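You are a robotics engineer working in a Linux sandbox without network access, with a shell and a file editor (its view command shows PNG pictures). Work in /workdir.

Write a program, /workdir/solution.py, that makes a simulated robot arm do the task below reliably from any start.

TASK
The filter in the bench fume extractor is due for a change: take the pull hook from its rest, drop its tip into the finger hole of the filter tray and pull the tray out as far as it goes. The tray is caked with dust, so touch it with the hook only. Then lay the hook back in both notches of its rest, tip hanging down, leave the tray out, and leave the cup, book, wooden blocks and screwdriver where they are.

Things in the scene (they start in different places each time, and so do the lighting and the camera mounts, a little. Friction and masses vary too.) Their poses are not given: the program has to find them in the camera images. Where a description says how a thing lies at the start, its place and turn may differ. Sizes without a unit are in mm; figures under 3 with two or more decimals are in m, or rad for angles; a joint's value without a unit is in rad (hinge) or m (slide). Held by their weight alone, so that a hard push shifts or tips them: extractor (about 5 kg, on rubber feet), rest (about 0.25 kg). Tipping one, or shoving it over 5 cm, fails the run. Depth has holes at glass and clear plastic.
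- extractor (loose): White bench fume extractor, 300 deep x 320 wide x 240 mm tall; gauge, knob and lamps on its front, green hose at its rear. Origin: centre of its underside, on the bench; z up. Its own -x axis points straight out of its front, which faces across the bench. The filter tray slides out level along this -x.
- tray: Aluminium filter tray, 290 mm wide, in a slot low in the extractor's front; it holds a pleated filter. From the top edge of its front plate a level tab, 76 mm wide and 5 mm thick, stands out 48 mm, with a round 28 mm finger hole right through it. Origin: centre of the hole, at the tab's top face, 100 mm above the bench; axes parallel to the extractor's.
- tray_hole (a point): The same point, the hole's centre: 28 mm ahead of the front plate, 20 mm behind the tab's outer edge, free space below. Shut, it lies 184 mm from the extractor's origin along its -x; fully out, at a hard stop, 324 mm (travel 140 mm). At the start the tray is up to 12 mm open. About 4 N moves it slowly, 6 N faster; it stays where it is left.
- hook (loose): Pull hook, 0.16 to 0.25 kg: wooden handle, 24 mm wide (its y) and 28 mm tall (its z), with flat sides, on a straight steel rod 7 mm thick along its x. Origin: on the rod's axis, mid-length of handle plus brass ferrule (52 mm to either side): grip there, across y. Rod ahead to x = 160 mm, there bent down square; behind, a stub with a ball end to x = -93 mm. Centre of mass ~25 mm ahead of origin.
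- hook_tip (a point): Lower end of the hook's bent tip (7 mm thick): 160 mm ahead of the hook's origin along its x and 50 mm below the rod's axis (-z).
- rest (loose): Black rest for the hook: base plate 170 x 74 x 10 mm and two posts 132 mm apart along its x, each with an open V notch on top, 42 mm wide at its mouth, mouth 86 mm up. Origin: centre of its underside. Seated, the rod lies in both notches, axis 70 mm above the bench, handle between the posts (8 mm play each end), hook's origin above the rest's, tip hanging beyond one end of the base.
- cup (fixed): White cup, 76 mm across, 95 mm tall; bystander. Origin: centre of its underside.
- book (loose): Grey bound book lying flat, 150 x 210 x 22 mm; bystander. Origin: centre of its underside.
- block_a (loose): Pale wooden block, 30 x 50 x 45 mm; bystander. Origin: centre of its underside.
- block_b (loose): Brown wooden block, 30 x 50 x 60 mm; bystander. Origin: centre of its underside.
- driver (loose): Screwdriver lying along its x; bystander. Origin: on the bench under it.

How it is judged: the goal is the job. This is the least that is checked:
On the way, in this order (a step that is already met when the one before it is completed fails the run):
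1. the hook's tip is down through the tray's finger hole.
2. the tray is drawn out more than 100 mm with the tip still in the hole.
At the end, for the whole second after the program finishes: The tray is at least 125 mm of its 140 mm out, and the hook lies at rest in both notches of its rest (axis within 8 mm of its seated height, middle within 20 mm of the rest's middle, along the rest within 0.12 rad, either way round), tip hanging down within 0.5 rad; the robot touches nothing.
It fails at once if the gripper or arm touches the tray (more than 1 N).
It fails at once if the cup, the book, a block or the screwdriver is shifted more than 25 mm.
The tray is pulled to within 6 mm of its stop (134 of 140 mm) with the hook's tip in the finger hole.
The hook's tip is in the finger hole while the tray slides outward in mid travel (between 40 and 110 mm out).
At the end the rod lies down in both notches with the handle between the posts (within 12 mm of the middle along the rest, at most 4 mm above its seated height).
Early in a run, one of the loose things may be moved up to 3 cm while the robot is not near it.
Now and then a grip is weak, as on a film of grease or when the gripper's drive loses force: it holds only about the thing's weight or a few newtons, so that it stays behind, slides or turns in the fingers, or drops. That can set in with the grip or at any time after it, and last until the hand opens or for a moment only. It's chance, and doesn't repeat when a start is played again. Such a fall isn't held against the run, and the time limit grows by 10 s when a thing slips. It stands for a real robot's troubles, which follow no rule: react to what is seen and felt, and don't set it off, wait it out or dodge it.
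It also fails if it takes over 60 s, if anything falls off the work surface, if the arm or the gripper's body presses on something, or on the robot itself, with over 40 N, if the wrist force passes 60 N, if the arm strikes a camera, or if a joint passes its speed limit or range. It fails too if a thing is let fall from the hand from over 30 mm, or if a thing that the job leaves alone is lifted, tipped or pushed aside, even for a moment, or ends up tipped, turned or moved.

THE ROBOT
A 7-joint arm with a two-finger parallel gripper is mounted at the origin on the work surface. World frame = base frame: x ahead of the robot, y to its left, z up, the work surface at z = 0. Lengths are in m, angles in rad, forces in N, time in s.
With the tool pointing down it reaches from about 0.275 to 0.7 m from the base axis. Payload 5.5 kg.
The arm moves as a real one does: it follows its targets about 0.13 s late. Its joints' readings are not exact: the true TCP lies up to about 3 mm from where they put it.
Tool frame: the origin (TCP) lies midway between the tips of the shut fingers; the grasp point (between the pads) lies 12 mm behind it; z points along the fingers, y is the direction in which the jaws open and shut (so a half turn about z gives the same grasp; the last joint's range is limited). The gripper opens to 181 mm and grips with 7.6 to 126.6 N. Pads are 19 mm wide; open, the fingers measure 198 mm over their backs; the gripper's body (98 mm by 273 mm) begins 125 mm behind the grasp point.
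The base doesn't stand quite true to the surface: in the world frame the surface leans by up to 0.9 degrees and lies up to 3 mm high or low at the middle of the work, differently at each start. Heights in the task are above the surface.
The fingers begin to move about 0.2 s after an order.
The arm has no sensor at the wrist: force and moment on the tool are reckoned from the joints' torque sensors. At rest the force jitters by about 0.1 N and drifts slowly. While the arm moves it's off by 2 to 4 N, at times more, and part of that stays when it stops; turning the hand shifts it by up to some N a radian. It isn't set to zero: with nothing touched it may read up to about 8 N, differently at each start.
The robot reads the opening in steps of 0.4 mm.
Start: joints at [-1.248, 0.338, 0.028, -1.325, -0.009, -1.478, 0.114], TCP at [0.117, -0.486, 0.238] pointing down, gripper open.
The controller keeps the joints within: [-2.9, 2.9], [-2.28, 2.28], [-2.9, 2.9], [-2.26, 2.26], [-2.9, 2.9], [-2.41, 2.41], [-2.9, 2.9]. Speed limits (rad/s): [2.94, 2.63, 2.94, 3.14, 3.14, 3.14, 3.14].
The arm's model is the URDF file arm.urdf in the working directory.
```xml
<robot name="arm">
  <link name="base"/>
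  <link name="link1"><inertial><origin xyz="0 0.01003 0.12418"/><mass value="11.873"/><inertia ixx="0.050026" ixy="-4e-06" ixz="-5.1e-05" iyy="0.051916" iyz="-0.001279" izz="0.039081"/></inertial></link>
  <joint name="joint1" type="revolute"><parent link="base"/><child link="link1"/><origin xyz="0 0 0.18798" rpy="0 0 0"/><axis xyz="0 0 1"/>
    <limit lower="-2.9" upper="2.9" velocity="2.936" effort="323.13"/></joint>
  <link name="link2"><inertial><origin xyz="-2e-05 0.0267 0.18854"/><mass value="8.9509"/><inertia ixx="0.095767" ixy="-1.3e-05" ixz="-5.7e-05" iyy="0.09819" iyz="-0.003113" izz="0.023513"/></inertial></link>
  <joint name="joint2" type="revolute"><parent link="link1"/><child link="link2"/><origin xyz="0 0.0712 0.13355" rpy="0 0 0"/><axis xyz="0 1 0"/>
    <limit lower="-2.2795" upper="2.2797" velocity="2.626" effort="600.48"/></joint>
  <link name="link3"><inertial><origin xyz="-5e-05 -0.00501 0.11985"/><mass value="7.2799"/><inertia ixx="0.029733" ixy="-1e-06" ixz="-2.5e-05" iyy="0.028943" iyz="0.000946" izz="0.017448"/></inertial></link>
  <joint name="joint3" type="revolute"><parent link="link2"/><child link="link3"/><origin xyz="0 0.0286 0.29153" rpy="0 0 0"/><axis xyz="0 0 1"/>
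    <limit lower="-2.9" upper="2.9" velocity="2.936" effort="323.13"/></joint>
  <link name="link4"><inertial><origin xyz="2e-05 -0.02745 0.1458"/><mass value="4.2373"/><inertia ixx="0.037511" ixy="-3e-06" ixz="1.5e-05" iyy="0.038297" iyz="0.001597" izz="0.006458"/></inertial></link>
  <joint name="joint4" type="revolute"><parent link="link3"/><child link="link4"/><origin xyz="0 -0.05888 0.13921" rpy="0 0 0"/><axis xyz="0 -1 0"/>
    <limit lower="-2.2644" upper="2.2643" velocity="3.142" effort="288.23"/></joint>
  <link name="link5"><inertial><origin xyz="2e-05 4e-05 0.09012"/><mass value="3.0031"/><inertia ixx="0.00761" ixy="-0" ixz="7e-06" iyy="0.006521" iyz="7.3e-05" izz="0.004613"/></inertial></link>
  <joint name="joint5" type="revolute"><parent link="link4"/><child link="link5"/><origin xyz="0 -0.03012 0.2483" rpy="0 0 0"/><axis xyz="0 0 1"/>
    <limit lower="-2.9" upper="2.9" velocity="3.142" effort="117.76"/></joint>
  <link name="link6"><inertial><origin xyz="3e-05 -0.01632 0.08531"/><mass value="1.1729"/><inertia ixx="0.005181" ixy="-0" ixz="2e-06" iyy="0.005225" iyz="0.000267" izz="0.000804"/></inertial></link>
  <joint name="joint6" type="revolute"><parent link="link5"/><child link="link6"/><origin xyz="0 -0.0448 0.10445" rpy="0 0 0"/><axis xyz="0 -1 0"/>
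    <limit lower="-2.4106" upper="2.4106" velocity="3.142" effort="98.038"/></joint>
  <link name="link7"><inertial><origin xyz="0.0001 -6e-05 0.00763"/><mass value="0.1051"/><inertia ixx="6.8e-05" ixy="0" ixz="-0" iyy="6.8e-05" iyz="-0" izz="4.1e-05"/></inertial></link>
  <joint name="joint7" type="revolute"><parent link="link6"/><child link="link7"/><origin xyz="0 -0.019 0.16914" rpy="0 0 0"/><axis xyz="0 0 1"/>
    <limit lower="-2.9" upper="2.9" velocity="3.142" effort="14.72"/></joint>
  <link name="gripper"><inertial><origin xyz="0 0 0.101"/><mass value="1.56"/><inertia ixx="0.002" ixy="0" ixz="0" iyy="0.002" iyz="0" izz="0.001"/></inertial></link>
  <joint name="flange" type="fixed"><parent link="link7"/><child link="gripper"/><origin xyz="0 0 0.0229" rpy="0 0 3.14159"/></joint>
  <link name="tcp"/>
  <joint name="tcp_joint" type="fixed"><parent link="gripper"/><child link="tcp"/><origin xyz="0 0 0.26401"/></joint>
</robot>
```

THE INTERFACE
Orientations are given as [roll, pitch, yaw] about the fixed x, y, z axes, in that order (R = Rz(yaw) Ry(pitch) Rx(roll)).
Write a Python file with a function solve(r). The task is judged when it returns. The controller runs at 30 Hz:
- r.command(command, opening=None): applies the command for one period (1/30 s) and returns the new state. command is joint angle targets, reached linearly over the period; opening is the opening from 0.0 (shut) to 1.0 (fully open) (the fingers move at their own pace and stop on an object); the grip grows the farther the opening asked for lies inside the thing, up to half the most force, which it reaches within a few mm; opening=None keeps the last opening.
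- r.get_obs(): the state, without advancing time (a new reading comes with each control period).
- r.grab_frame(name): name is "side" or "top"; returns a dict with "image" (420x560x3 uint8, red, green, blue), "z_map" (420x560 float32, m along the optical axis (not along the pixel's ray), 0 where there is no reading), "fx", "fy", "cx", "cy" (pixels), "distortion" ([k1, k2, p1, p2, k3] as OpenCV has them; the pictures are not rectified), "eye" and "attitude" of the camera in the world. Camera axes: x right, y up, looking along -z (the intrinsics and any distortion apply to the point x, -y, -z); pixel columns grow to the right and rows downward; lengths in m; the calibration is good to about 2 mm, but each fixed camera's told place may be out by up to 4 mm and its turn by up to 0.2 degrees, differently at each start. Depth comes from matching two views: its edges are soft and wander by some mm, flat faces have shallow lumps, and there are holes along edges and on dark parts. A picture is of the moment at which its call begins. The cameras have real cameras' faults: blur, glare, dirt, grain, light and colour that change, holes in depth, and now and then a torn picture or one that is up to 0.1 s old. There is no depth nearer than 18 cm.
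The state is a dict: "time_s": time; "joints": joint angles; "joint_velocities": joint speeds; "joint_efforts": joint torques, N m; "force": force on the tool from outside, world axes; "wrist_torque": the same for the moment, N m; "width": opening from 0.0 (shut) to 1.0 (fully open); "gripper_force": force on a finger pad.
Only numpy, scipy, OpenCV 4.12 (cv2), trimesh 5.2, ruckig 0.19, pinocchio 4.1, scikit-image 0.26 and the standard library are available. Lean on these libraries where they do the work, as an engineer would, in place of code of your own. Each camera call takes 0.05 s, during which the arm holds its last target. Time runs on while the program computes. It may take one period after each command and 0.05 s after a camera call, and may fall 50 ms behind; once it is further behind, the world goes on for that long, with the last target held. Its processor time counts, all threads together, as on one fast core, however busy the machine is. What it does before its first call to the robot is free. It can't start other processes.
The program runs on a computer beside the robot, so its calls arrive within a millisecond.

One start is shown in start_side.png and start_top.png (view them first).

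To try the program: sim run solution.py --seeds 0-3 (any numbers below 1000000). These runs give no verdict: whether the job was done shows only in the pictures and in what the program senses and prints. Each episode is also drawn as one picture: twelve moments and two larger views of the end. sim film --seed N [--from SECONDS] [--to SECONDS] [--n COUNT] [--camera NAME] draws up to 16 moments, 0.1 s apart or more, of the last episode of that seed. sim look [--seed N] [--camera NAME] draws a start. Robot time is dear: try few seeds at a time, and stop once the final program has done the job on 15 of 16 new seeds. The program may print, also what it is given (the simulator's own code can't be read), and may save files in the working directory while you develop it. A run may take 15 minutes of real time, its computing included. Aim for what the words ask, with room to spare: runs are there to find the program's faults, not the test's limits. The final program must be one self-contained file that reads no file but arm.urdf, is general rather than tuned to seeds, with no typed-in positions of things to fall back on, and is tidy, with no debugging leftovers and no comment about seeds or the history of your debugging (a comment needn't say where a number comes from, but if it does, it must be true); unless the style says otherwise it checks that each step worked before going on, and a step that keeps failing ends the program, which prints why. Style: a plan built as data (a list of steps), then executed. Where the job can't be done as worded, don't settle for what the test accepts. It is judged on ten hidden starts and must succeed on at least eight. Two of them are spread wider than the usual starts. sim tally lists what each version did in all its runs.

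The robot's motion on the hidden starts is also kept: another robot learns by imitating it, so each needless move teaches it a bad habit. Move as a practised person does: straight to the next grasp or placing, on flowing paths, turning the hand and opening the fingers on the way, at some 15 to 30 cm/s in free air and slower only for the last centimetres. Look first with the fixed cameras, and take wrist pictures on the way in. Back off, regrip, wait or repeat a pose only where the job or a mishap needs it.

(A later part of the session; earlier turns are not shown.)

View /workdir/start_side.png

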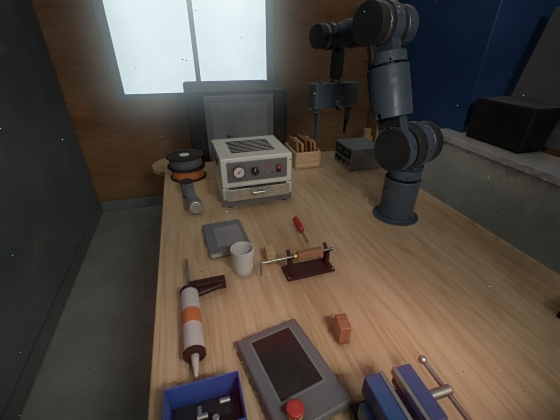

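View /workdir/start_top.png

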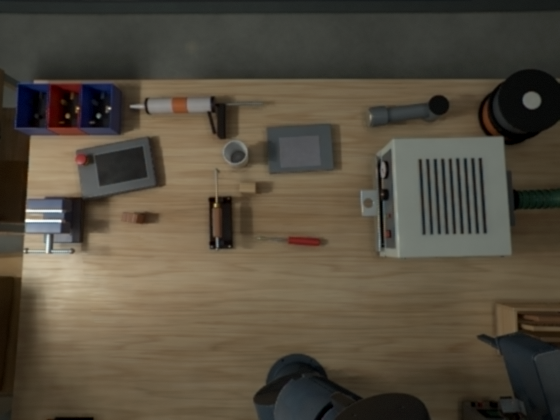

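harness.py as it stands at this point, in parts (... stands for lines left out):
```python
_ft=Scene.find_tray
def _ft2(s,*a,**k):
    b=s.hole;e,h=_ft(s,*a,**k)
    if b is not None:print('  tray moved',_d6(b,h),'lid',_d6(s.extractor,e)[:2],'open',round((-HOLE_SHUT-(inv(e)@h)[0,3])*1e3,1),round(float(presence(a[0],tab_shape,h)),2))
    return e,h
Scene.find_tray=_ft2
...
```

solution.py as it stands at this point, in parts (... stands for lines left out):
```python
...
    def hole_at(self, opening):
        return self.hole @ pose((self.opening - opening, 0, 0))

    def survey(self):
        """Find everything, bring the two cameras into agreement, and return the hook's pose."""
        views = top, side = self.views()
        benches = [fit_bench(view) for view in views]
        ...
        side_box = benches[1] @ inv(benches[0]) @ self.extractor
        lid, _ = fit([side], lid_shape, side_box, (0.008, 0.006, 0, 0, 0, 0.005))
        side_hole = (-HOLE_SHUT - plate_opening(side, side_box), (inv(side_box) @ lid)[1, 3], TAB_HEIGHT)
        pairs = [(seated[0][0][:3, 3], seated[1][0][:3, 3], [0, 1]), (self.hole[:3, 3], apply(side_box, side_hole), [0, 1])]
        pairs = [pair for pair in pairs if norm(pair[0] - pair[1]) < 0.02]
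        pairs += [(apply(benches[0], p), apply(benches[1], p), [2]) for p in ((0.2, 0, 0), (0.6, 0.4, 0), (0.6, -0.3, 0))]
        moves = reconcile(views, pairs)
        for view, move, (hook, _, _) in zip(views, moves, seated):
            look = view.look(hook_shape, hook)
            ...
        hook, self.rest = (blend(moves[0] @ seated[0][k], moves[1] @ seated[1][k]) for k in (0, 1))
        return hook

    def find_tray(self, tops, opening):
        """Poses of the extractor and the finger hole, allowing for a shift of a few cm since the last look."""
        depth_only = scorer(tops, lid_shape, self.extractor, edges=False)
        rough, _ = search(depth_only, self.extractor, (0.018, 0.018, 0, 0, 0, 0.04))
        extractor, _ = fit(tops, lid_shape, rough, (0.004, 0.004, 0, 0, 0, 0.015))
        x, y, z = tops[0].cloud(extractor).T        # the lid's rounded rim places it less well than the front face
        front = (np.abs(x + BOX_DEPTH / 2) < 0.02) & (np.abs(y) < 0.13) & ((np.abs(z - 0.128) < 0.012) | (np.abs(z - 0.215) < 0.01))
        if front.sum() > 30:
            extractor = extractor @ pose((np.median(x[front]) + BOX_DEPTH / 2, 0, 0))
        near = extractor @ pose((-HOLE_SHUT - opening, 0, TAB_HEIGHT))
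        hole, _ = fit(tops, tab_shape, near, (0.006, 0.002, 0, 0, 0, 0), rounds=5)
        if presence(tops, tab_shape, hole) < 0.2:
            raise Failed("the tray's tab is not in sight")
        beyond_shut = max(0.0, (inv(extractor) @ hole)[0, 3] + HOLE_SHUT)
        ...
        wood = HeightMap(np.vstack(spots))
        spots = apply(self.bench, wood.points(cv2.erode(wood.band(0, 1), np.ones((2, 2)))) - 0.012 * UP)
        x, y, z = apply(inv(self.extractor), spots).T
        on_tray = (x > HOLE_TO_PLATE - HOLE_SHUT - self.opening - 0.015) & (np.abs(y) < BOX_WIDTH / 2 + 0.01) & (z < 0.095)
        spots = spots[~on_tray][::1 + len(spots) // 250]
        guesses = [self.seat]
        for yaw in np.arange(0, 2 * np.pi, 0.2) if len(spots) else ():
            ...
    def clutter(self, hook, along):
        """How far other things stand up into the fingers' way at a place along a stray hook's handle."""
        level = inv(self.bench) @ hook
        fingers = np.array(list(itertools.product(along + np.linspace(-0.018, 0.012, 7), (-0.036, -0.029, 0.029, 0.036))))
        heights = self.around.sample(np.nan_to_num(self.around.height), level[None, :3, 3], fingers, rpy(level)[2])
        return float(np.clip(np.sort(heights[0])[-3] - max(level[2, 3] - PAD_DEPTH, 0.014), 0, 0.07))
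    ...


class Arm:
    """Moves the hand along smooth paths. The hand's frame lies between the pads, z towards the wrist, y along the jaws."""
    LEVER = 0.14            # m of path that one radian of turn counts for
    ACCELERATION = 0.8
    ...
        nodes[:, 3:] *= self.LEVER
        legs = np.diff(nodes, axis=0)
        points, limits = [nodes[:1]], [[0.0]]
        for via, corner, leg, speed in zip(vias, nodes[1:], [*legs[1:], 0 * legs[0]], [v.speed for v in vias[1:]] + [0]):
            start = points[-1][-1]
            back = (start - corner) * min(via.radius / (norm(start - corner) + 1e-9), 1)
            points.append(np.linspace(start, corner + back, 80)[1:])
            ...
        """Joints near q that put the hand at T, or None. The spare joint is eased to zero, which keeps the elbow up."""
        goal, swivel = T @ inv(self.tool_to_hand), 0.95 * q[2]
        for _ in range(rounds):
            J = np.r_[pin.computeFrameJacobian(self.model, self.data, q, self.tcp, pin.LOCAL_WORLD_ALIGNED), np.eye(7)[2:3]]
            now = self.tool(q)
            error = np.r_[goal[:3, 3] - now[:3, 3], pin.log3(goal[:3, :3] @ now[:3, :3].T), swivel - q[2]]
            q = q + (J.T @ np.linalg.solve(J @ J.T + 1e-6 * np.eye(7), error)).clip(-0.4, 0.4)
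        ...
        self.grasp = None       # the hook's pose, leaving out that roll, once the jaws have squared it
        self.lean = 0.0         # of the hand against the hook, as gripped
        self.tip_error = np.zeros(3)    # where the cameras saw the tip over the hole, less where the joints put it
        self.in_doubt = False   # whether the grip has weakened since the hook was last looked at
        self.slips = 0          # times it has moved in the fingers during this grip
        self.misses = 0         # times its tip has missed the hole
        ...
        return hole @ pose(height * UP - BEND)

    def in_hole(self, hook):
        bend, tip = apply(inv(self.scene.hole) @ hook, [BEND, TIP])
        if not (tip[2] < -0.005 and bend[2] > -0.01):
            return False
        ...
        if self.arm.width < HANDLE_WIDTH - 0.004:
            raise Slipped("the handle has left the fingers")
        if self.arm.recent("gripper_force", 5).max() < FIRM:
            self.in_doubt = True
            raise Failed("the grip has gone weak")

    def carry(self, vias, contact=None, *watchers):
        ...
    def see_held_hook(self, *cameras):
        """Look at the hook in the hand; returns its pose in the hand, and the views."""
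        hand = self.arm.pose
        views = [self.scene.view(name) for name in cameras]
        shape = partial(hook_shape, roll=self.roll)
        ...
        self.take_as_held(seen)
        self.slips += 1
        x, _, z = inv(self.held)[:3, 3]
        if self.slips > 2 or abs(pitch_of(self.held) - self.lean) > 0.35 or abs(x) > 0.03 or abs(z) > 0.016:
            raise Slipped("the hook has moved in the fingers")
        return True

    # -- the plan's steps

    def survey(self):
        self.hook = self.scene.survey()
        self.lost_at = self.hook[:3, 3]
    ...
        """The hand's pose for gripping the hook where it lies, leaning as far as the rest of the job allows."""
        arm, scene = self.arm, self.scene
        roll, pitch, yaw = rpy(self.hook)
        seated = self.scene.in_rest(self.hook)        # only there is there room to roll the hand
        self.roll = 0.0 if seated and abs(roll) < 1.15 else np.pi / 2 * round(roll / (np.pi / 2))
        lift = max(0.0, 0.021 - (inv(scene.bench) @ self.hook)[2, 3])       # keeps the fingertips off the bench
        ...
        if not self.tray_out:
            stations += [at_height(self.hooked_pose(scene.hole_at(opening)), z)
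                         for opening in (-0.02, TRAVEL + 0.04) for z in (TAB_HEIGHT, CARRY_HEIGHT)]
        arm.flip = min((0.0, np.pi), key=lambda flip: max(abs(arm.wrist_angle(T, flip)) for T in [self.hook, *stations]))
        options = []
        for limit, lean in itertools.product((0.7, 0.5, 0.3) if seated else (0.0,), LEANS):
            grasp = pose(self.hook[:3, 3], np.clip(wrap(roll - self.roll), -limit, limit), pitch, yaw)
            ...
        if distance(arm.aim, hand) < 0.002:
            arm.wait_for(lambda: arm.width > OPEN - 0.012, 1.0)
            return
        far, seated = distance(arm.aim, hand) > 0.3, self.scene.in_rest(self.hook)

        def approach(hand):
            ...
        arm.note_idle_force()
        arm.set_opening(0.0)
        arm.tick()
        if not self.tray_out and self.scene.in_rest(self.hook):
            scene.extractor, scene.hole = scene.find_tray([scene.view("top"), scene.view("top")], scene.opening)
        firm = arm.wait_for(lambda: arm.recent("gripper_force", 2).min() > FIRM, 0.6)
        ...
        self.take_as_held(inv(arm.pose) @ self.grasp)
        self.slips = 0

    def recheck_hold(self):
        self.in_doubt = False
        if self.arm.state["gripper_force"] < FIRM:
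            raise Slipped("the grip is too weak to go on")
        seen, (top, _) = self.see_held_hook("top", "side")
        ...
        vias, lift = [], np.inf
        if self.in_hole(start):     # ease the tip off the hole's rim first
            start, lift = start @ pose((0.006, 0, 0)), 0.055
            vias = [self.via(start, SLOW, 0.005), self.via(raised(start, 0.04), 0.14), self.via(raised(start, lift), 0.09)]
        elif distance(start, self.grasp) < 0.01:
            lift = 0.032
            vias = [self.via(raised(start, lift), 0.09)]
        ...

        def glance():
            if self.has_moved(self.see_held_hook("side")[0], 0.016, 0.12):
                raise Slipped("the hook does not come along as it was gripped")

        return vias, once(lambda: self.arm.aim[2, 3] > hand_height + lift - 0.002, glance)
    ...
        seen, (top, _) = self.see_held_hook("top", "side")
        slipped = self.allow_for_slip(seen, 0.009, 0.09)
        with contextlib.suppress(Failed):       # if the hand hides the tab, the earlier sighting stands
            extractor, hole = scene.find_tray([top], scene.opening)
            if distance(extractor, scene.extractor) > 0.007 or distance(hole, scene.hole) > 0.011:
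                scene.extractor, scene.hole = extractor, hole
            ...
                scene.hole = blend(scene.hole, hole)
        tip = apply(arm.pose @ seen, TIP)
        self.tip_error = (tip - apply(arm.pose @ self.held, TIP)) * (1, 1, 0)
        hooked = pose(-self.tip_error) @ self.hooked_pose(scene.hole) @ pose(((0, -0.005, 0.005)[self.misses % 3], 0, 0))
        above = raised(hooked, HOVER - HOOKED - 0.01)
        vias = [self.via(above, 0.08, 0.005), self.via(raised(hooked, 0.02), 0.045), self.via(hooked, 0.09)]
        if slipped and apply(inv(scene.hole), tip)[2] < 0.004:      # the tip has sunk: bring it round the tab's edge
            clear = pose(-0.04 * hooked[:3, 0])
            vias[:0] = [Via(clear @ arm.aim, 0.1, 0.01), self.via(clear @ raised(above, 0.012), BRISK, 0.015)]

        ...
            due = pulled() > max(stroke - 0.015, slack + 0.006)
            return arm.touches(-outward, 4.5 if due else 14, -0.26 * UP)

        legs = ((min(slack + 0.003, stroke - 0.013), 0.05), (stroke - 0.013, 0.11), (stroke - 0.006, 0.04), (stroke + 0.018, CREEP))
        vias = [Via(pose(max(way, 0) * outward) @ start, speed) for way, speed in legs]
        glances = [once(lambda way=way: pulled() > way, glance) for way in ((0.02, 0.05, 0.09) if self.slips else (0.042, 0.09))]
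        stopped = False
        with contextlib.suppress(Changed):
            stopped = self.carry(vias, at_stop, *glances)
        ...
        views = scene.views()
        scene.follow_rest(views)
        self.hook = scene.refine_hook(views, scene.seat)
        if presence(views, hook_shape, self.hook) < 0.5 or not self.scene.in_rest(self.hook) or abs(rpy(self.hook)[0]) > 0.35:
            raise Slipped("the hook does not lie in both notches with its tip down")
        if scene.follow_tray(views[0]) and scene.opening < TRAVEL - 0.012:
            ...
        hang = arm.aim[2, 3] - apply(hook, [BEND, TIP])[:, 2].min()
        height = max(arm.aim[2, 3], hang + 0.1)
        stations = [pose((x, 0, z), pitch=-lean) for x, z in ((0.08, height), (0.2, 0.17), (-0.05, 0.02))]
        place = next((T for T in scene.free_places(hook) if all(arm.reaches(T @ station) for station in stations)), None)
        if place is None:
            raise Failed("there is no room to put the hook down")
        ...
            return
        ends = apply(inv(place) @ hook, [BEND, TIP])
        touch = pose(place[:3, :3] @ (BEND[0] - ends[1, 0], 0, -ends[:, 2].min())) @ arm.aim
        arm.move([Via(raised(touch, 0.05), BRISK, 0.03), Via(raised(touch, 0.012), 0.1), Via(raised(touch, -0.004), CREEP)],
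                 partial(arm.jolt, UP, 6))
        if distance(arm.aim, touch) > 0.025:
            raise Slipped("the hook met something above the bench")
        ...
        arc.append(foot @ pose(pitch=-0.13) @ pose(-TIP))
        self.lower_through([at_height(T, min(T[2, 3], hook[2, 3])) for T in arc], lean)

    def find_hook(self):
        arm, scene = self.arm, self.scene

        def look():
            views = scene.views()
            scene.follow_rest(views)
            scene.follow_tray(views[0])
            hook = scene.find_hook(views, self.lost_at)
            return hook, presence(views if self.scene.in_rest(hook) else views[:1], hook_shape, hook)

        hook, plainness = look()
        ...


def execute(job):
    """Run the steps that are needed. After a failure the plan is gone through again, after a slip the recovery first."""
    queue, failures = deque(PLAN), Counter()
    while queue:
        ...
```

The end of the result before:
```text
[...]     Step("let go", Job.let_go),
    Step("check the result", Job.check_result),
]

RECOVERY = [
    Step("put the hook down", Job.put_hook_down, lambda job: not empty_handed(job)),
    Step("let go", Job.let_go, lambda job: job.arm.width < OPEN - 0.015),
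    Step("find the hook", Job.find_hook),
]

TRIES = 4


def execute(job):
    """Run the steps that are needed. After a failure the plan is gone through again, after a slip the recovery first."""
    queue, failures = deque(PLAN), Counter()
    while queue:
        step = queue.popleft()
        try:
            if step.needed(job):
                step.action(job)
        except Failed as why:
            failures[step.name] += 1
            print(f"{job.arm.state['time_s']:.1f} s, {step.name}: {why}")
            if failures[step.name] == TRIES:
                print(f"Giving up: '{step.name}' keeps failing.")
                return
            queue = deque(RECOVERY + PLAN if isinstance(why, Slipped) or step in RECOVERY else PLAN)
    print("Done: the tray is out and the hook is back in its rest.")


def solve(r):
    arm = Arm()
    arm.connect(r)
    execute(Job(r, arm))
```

```bash
cd /workdir; cat > e12.py <<'E'
exec(open('ed.py').read())
rep('''                raise Slipped("the hook does not come along as it was gripped")''','''                self.in_doubt = True
                raise Failed("the hook does not seem to come along")''')
rep("# whether the grip has weakened since the hook was last looked at","# whether something felt or glimpsed calls for a proper look at the hook")
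rep("self.lean) > 0.35 or","self.lean) > 0.25 or")
rep("if slipped and apply(inv(scene.hole), tip)[2] < 0.004:      # the tip has sunk: bring it round the tab's edge\n","if self.in_hole(arm.pose @ seen):\n            vias = vias[-1:]\n        elif slipped and apply(inv(scene.hole), tip)[2] < 0.004:    # the tip has sunk: bring it round the tab's edge\n")
rep("def find_tray(self, tops, opening):","def find_tray(self, tops, opening, least_presence=0.1):")
rep("presence(tops, tab_shape, hole) < 0.2:","presence(tops, tab_shape, hole) < least_presence:")
rep("scene.find_tray([top], scene.opening)","scene.find_tray([top], scene.opening, least_presence=0.3)")
# tidy
rep('''        pairs = [(seated[0][0][:3, 3], seated[1][0][:3, 3], [0, 1]), (self.hole[:3, 3], apply(side_box, side_hole), [0, 1])]''','''        pairs = [(seated[0][0][:3, 3], seated[1][0][:3, 3], [0, 1]),
                 (self.hole[:3, 3], apply(side_box, side_hole), [0, 1])]''')
rep('''[2]) for p in ((0.2, 0, 0), (0.6, 0.4, 0), (0.6, -0.3, 0))]''','''[2])
                  for p in ((0.2, 0, 0), (0.6, 0.4, 0), (0.6, -0.3, 0))]''')
rep('''        front = (np.abs(x + BOX_DEPTH / 2) < 0.02) & (np.abs(y) < 0.13) & ((np.abs(z - 0.128) < 0.012) | (np.abs(z - 0.215) < 0.01))''','''        bare = (np.abs(z - 0.128) < 0.012) | (np.abs(z - 0.215) < 0.01)       # below and above the control panel
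        front = bare & (np.abs(x + BOX_DEPTH / 2) < 0.02) & (np.abs(y) < 0.13)''')
rep('''        on_tray = (x > HOLE_TO_PLATE - HOLE_SHUT - self.opening - 0.015) & (np.abs(y) < BOX_WIDTH / 2 + 0.01) & (z < 0.095)
        spots = spots[~on_tray]''','''        plate = HOLE_TO_PLATE - HOLE_SHUT - self.opening        # it mirrors the wooden bench
        on_tray = (x > plate - 0.015) & (np.abs(y) < BOX_WIDTH / 2 + 0.01) & (z < 0.095)
        spots = spots[~on_tray]''')
rep('''        fingers = np.array(list(itertools.product(along + np.linspace(-0.018, 0.012, 7), (-0.036, -0.029, 0.029, 0.036))))''','''        fingers = np.array([(along + x, y) for x in np.linspace(-0.018, 0.012, 7)
                            for y in (-0.036, -0.029, 0.029, 0.036)])''')
rep('''    """Moves the hand along smooth paths. The hand's frame lies between the pads, z towards the wrist, y along the jaws."""''','''    """Moves the hand along smooth paths. Its frame lies between the pads, z towards the wrist, y along the jaws."""''')
rep('''        for via, corner, leg, speed in zip(vias, nodes[1:], [*legs[1:], 0 * legs[0]], [v.speed for v in vias[1:]] + [0]):
''','''        next_legs, next_speeds = [*legs[1:], 0 * legs[0]], [via.speed for via in vias[1:]] + [0]
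        for via, corner, leg, speed in zip(vias, nodes[1:], next_legs, next_speeds):
''')
rep('''            J = np.r_[pin.computeFrameJacobian(self.model, self.data, q, self.tcp, pin.LOCAL_WORLD_ALIGNED), np.eye(7)[2:3]]
''','''            J = pin.computeFrameJacobian(self.model, self.data, q, self.tcp, pin.LOCAL_WORLD_ALIGNED)
            J = np.r_[J, np.eye(7)[2:3]]
''')
rep('''        arm.flip = min((0.0, np.pi), key=lambda flip: max(''','''        arm.flip = min((0.0, np.pi),
                       key=lambda flip: max(''')
rep('''self.via(raised(start, 0.04), 0.14), self.via(raised(start, lift), 0.09)]''','''self.via(raised(start, 0.04), 0.14),
                    self.via(raised(start, lift), 0.09)]''')
rep('''        hooked = pose(-self.tip_error) @ self.hooked_pose(scene.hole) @ pose(((0, -0.005, 0.005)[self.misses % 3], 0, 0))
''','''        probe = (0, -0.005, 0.005)[self.misses % 3]
        hooked = pose(-self.tip_error) @ self.hooked_pose(scene.hole) @ pose((probe, 0, 0))
''')
rep('''(stroke - 0.013, 0.11), (stroke - 0.006, 0.04), (stroke + 0.018, CREEP))''','''(stroke - 0.013, 0.11),
                (stroke - 0.006, 0.04), (stroke + 0.018, CREEP))''')
rep('''        glances = [once(lambda way=way: pulled() > way, glance) for way in ((0.02, 0.05, 0.09) if self.slips else (0.042, 0.09))]''','''        glances = [once(lambda way=way: pulled() > way, glance)
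                   for way in ((0.02, 0.05, 0.09) if self.slips else (0.042, 0.09))]''')
rep('''        if presence(views, hook_shape, self.hook) < 0.5 or not self.scene.in_rest(self.hook) or abs(rpy(self.hook)[0]) > 0.35:''','''        seated = presence(views, hook_shape, self.hook) > 0.5 and scene.in_rest(self.hook)
        if not seated or abs(rpy(self.hook)[0]) > 0.35:''')
rep('''        place = next((T for T in scene.free_places(hook) if all(arm.reaches(T @ station) for station in stations)), None)''','''        place = next((T for T in scene.free_places(hook) if all(arm.reaches(T @ hand) for hand in stations)), None)''')
rep('''        arm.move([Via(raised(touch, 0.05), BRISK, 0.03), Via(raised(touch, 0.012), 0.1), Via(raised(touch, -0.004), CREEP)],
                 partial(arm.jolt, UP, 6))''','''        arm.move([Via(raised(touch, 0.05), BRISK, 0.03), Via(raised(touch, 0.012), 0.1),
                  Via(raised(touch, -0.004), CREEP)], partial(arm.jolt, UP, 6))''')
rep('''    """Run the steps that are needed. After a failure the plan is gone through again, after a slip the recovery first."""''','''    """Run the steps that are needed. After a failure go through the plan again; after a slip, the recovery first."""''')
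for a in ("seated = self.scene.in_rest(self.hook)        # only","> 0.3, self.scene.in_rest","tray_out and self.scene.in_rest","views if self.scene.in_rest"):
    rep(a,a.replace("self.scene.","scene."))
rep("    def survey(self):\n        self.hook =","    def survey(self):\n        self.hook =")
rep('''    def recheck_hold(self):
''','''    def recheck_hold(self):
        """Standing still, settle a doubt about the grip."""
''')
rep('''    def find_hook(self):
''','''    def find_hook(self):
        """Look for the hook wherever it has come to lie."""
''')
save()
E
python3 e12.py; awk 'length>120{print FNR": "$0}' solution.py; python3 -m pyflakes solution.py 2>&1|head -3; sed -n 1,48p solution.py; cat solution.py harness.py > dev.py
t(){ echo "== $2"; echo "$2" > fault.txt; sim run dev.py --seeds $1 | grep -v -e '^1 run' -e printed -e 'tray moved'| sed 's/peaks (forces.*limit)//'; };  t 107 "lay 0.0 -1 23.955 hide"; t 108 "grip 0.3 -1 23.95 hide"; t 109 "grip 0.1 -1 23.95"; t 110 "carry 1.2 7 23.95"; t 111 "lay 1.1 3 25"; rm fault.txt
```

```text
"""Pull the fume extractor's filter tray out with the pull hook, then lay the hook back in its rest.

Things are found roughly in the depth maps and then fitted to the colour edges of both cameras.
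The job itself is the list PLAN at the end of the file; RECOVERY is put in when the hook slips.
Poses are 4x4 matrices in the world frame; lengths are in m, angles in rad, forces in N.
"""
import contextlib
import itertools
from collections import Counter, deque
from dataclasses import dataclass
from functools import partial
from typing import Callable

import cv2
import numpy as np
import pinocchio as pin
from numpy.linalg import inv, norm
from scipy.ndimage import gaussian_filter1d
from scipy.spatial.transform import Rotation

cv2.setNumThreads(1)

DT = 1 / 30
UP = np.array([0.0, 0.0, 1.0])
MAX_OPENING = 0.181
PAD_DEPTH = 0.012                       # grasp point behind the TCP

HANDLE_WIDTH, HANDLE_HEIGHT = 0.024, 0.028
ROD_RADIUS = 0.0035
BEND = np.array([0.160, 0.0, 0.0])      # in the hook's frame
TIP = np.array([0.160, 0.0, -0.050])
BALL = np.array([-0.087, 0.0, 0.0])
SEAT_HEIGHT = 0.070
BOX_DEPTH, BOX_WIDTH, BOX_HEIGHT = 0.300, 0.320, 0.240
TAB_HEIGHT = 0.100
HOLE_RADIUS = 0.014
HOLE_SHUT = 0.184                       # from the extractor's origin to the hole
HOLE_TO_PLATE, HOLE_TO_EDGE = 0.028, 0.020
TRAVEL = 0.140

OPEN = 0.052                            # finger opening around the handle
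LEANS = (0.25, 0.15, 0.05, -0.05, -0.15)    # of the hand, best first: leaning back shows the tip to the top camera
CARRY_HEIGHT = 0.215                    # of the hand: a hook that swings down stays off the bench
HOVER, HOOKED = 0.070, 0.020            # rod's height over the tab, above the hole and in it
FIRM = 35                               # least pad force of a sound grip
FAST, BRISK, SLOW, CREEP = 0.30, 0.16, 0.06, 0.014      # m/s


== lay 0.0 -1 23.955 hide
seed 107: ran (18.2 s, 0.18 s of it while the program computed)
  : {'wrist_N': 12.75, 'joint_speed': 0.36}
      5.61 seen ('side',) [-0.7, -2.3, -1.9, -0.0, -0.6, -0.7] [0.78]
      8.19 seen ('top', 'side') [2.5, 1.2, -0.7, -0.0, 6.0, 3.0] [0.35, 0.45]
      opening True 34.1 0.53;  opening True 82.5 0.57;  opening True 133.8 0.52;FAULT 11.6583
      12.38 seen ('side',) [-0.1, -1.0, 1.1, -0.0, 2.2, -0.5] [0.57]
      14.09 seen ('side',) [-0.2, -2.1, -1.3, 0.0, 9.3, -0.8] [0.8]
      opening True 137.5 0.52;Done: the tray is out and the hook is back in its rest.
    log 46934 end [0.8, -0.7, 0.0, -83.2, 0.0, 0.0] weak [] 0
seed 107 drawn, picture: /workdir/pics/film_58_107.png
== grip 0.3 -1 23.95 hide
seed 108: ran (22.41 s, 0.57 s of it while the program computed)
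  : {'wrist_N': 12.68, 'joint_speed': 0.58}
    FAULT 4.9417
      5.47 seen ('side',) [-2.8, -1.2, -6.9, -1.3, 249.3, -10.8] [0.78]
    5.9 s, carry the hook to the hole: the hook does not seem to come along
      5.89 seen ('top', 'side') [-0.6, 1.6, -5.5, 0.3, 404.7, 1.4] [0.48, 0.73]
      opening True 8.9 0.58;5.9 s, see how the hook is held: the hook has moved in the fingers
      5.89 seen ('top', 'side') [-1.1, 1.5, -0.1, 0.0, 4.8, 1.2] [0.46, 0.67]
      opening True 8.8 0.48;  opening True 9.0 0.56;  find (array([0.458, 0.278, 0.076]), array([ 0.1 , -0.01,  0.16]), [0.48, 0.87])
      10.59 seen ('side',) [0.5, -1.3, -2.3, 0.0, -4.0, 0.3] [0.8]
      12.78 seen ('top', 'side') [-0.2, 0.9, -1.5, -0.0, 7.7, 2.0] [0.45, 0.52]
      opening True 42.3 0.49;  opening True 91.0 0.52;  opening True 137.6 0.54;  16.82 seen ('side',) [-0.7, -0.4, -3.6, 0.0, 28.6, -1.0] [0.64]
      18.27 seen ('side',) [0.7, -1.6, 0.6, 0.0, -1.5, -0.9] [0.69]
      opening True 139.8 0.56;Done: the tray is out and the hook is back in its rest.
    log 30539 end [1.3, 0.2, 0.0, -0.0, 0.0, 0.0] weak [] 0
seed 108 drawn, picture: /workdir/pics/film_59_108.png
== grip 0.1 -1 23.95
seed 109: ran (18.96 s, 0.17 s of it while the program computed)
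  : {'wrist_N': 11.52, 'joint_speed': 0.4}
    FAULT 4.85
    5.4 s, grip the hook: the grip is weak
      6.65 seen ('side',) [-2.1, -0.6, -1.7, -0.0, 14.1, -1.4] [0.81]
      9.10 seen ('top', 'side') [0.3, 1.9, -1.9, -0.0, 8.8, 1.2] [0.42, 0.49]
      opening True 37.3 0.52;  opening True 86.9 0.57;  opening True 136.8 0.51;  13.15 seen ('side',) [-3.6, 0.2, -2.6, 0.0, 21.8, 1.4] [0.68]
      14.83 seen ('side',) [-1.4, -0.1, -1.4, -0.0, 11.0, -0.8] [0.72]
      opening True 139.7 0.47;Done: the tray is out and the hook is back in its rest.
    log 31389 end [-0.3, -0.1, 0.0, 0.0, 0.0, 0.0] weak [] 0
seed 109 drawn, picture: /workdir/pics/film_60_109.png
== carry 1.2 7 23.95
seed 110: ran (19.63 s, 0.2 s of it while the program computed)
  : {'wrist_N': 13.88, 'joint_speed': 0.36}
      5.60 seen ('side',) [0.4, -2.6, -1.1, -0.0, 5.2, -2.5] [0.81]
    FAULT 6.3833
      8.38 seen ('top', 'side') [-0.8, -0.0, -0.9, -0.0, 22.2, -0.2] [0.25, 0.49]
      opening True 35.5 0.56;  opening True 85.0 0.55;  opening True 139.5 0.45;  12.67 seen ('side',) [-3.0, -2.4, -6.7, -0.2, 168.2, -3.1] [0.66]
    13.1 s, lay the hook in its rest: the hook does not seem to come along
      13.05 seen ('top', 'side') [-0.4, -1.0, -1.5, -0.0, 8.7, -0.6] [0.35, 0.53]
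      opening True 140.2 0.43;  15.08 seen ('side',) [-0.2, -3.6, -2.6, 0.1, 88.7, 1.9] [0.85]
      15.47 seen ('side',) [-0.1, -2.9, -2.4, -0.4, 99.4, -4.7] [0.88]
      opening True 139.9 0.55;Done: the tray is out and the hook is back in its rest.
    log 22399 end [-3.3, -0.1, 0.0, -183.2, 0.0, 0.0] weak [6.72] 4
seed 110 drawn, picture: /workdir/pics/film_61_110.png
== lay 1.1 3 25
seed 111: ran (24.54 s, 0.57 s of it while the program computed)
  : {'wrist_N': 12.96, 'joint_speed': 0.39}
      5.77 seen ('side',) [-0.3, -1.0, -2.3, -0.0, 7.5, 1.3] [0.79]
      8.28 seen ('top', 'side') [0.9, 2.3, -3.5, -0.0, -8.3, -1.3] [0.42, 0.52]
      opening True 46.2 0.5;  opening True 96.1 0.57;  opening True 136.1 0.55;  12.13 seen ('side',) [-1.5, 1.1, -3.4, 0.0, 10.8, -2.0] [0.58]
    FAULT 12.55
    13.4 s, lay the hook in its rest: the handle has left the fingers
      opening True 139.9 0.52;  find (array([0.426, 0.221, 0.021]), array([ 0.  , -0.18, -0.91]), [0.91, 0.75])
      18.83 seen ('side',) [-0.6, -1.1, -0.6, -0.0, -4.1, -1.4] [0.7]
      20.42 seen ('side',) [1.1, -1.9, 0.0, -0.0, 1.4, -0.9] [0.81]
      opening True 139.6 0.55;Done: the tray is out and the hook is back in its rest.
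    log 44693 end [2.4, 0.1, 0.0, 0.0, 0.0, 0.0] weak [] 0
seed 111 drawn, picture: /workdir/pics/film_62_111.png
```

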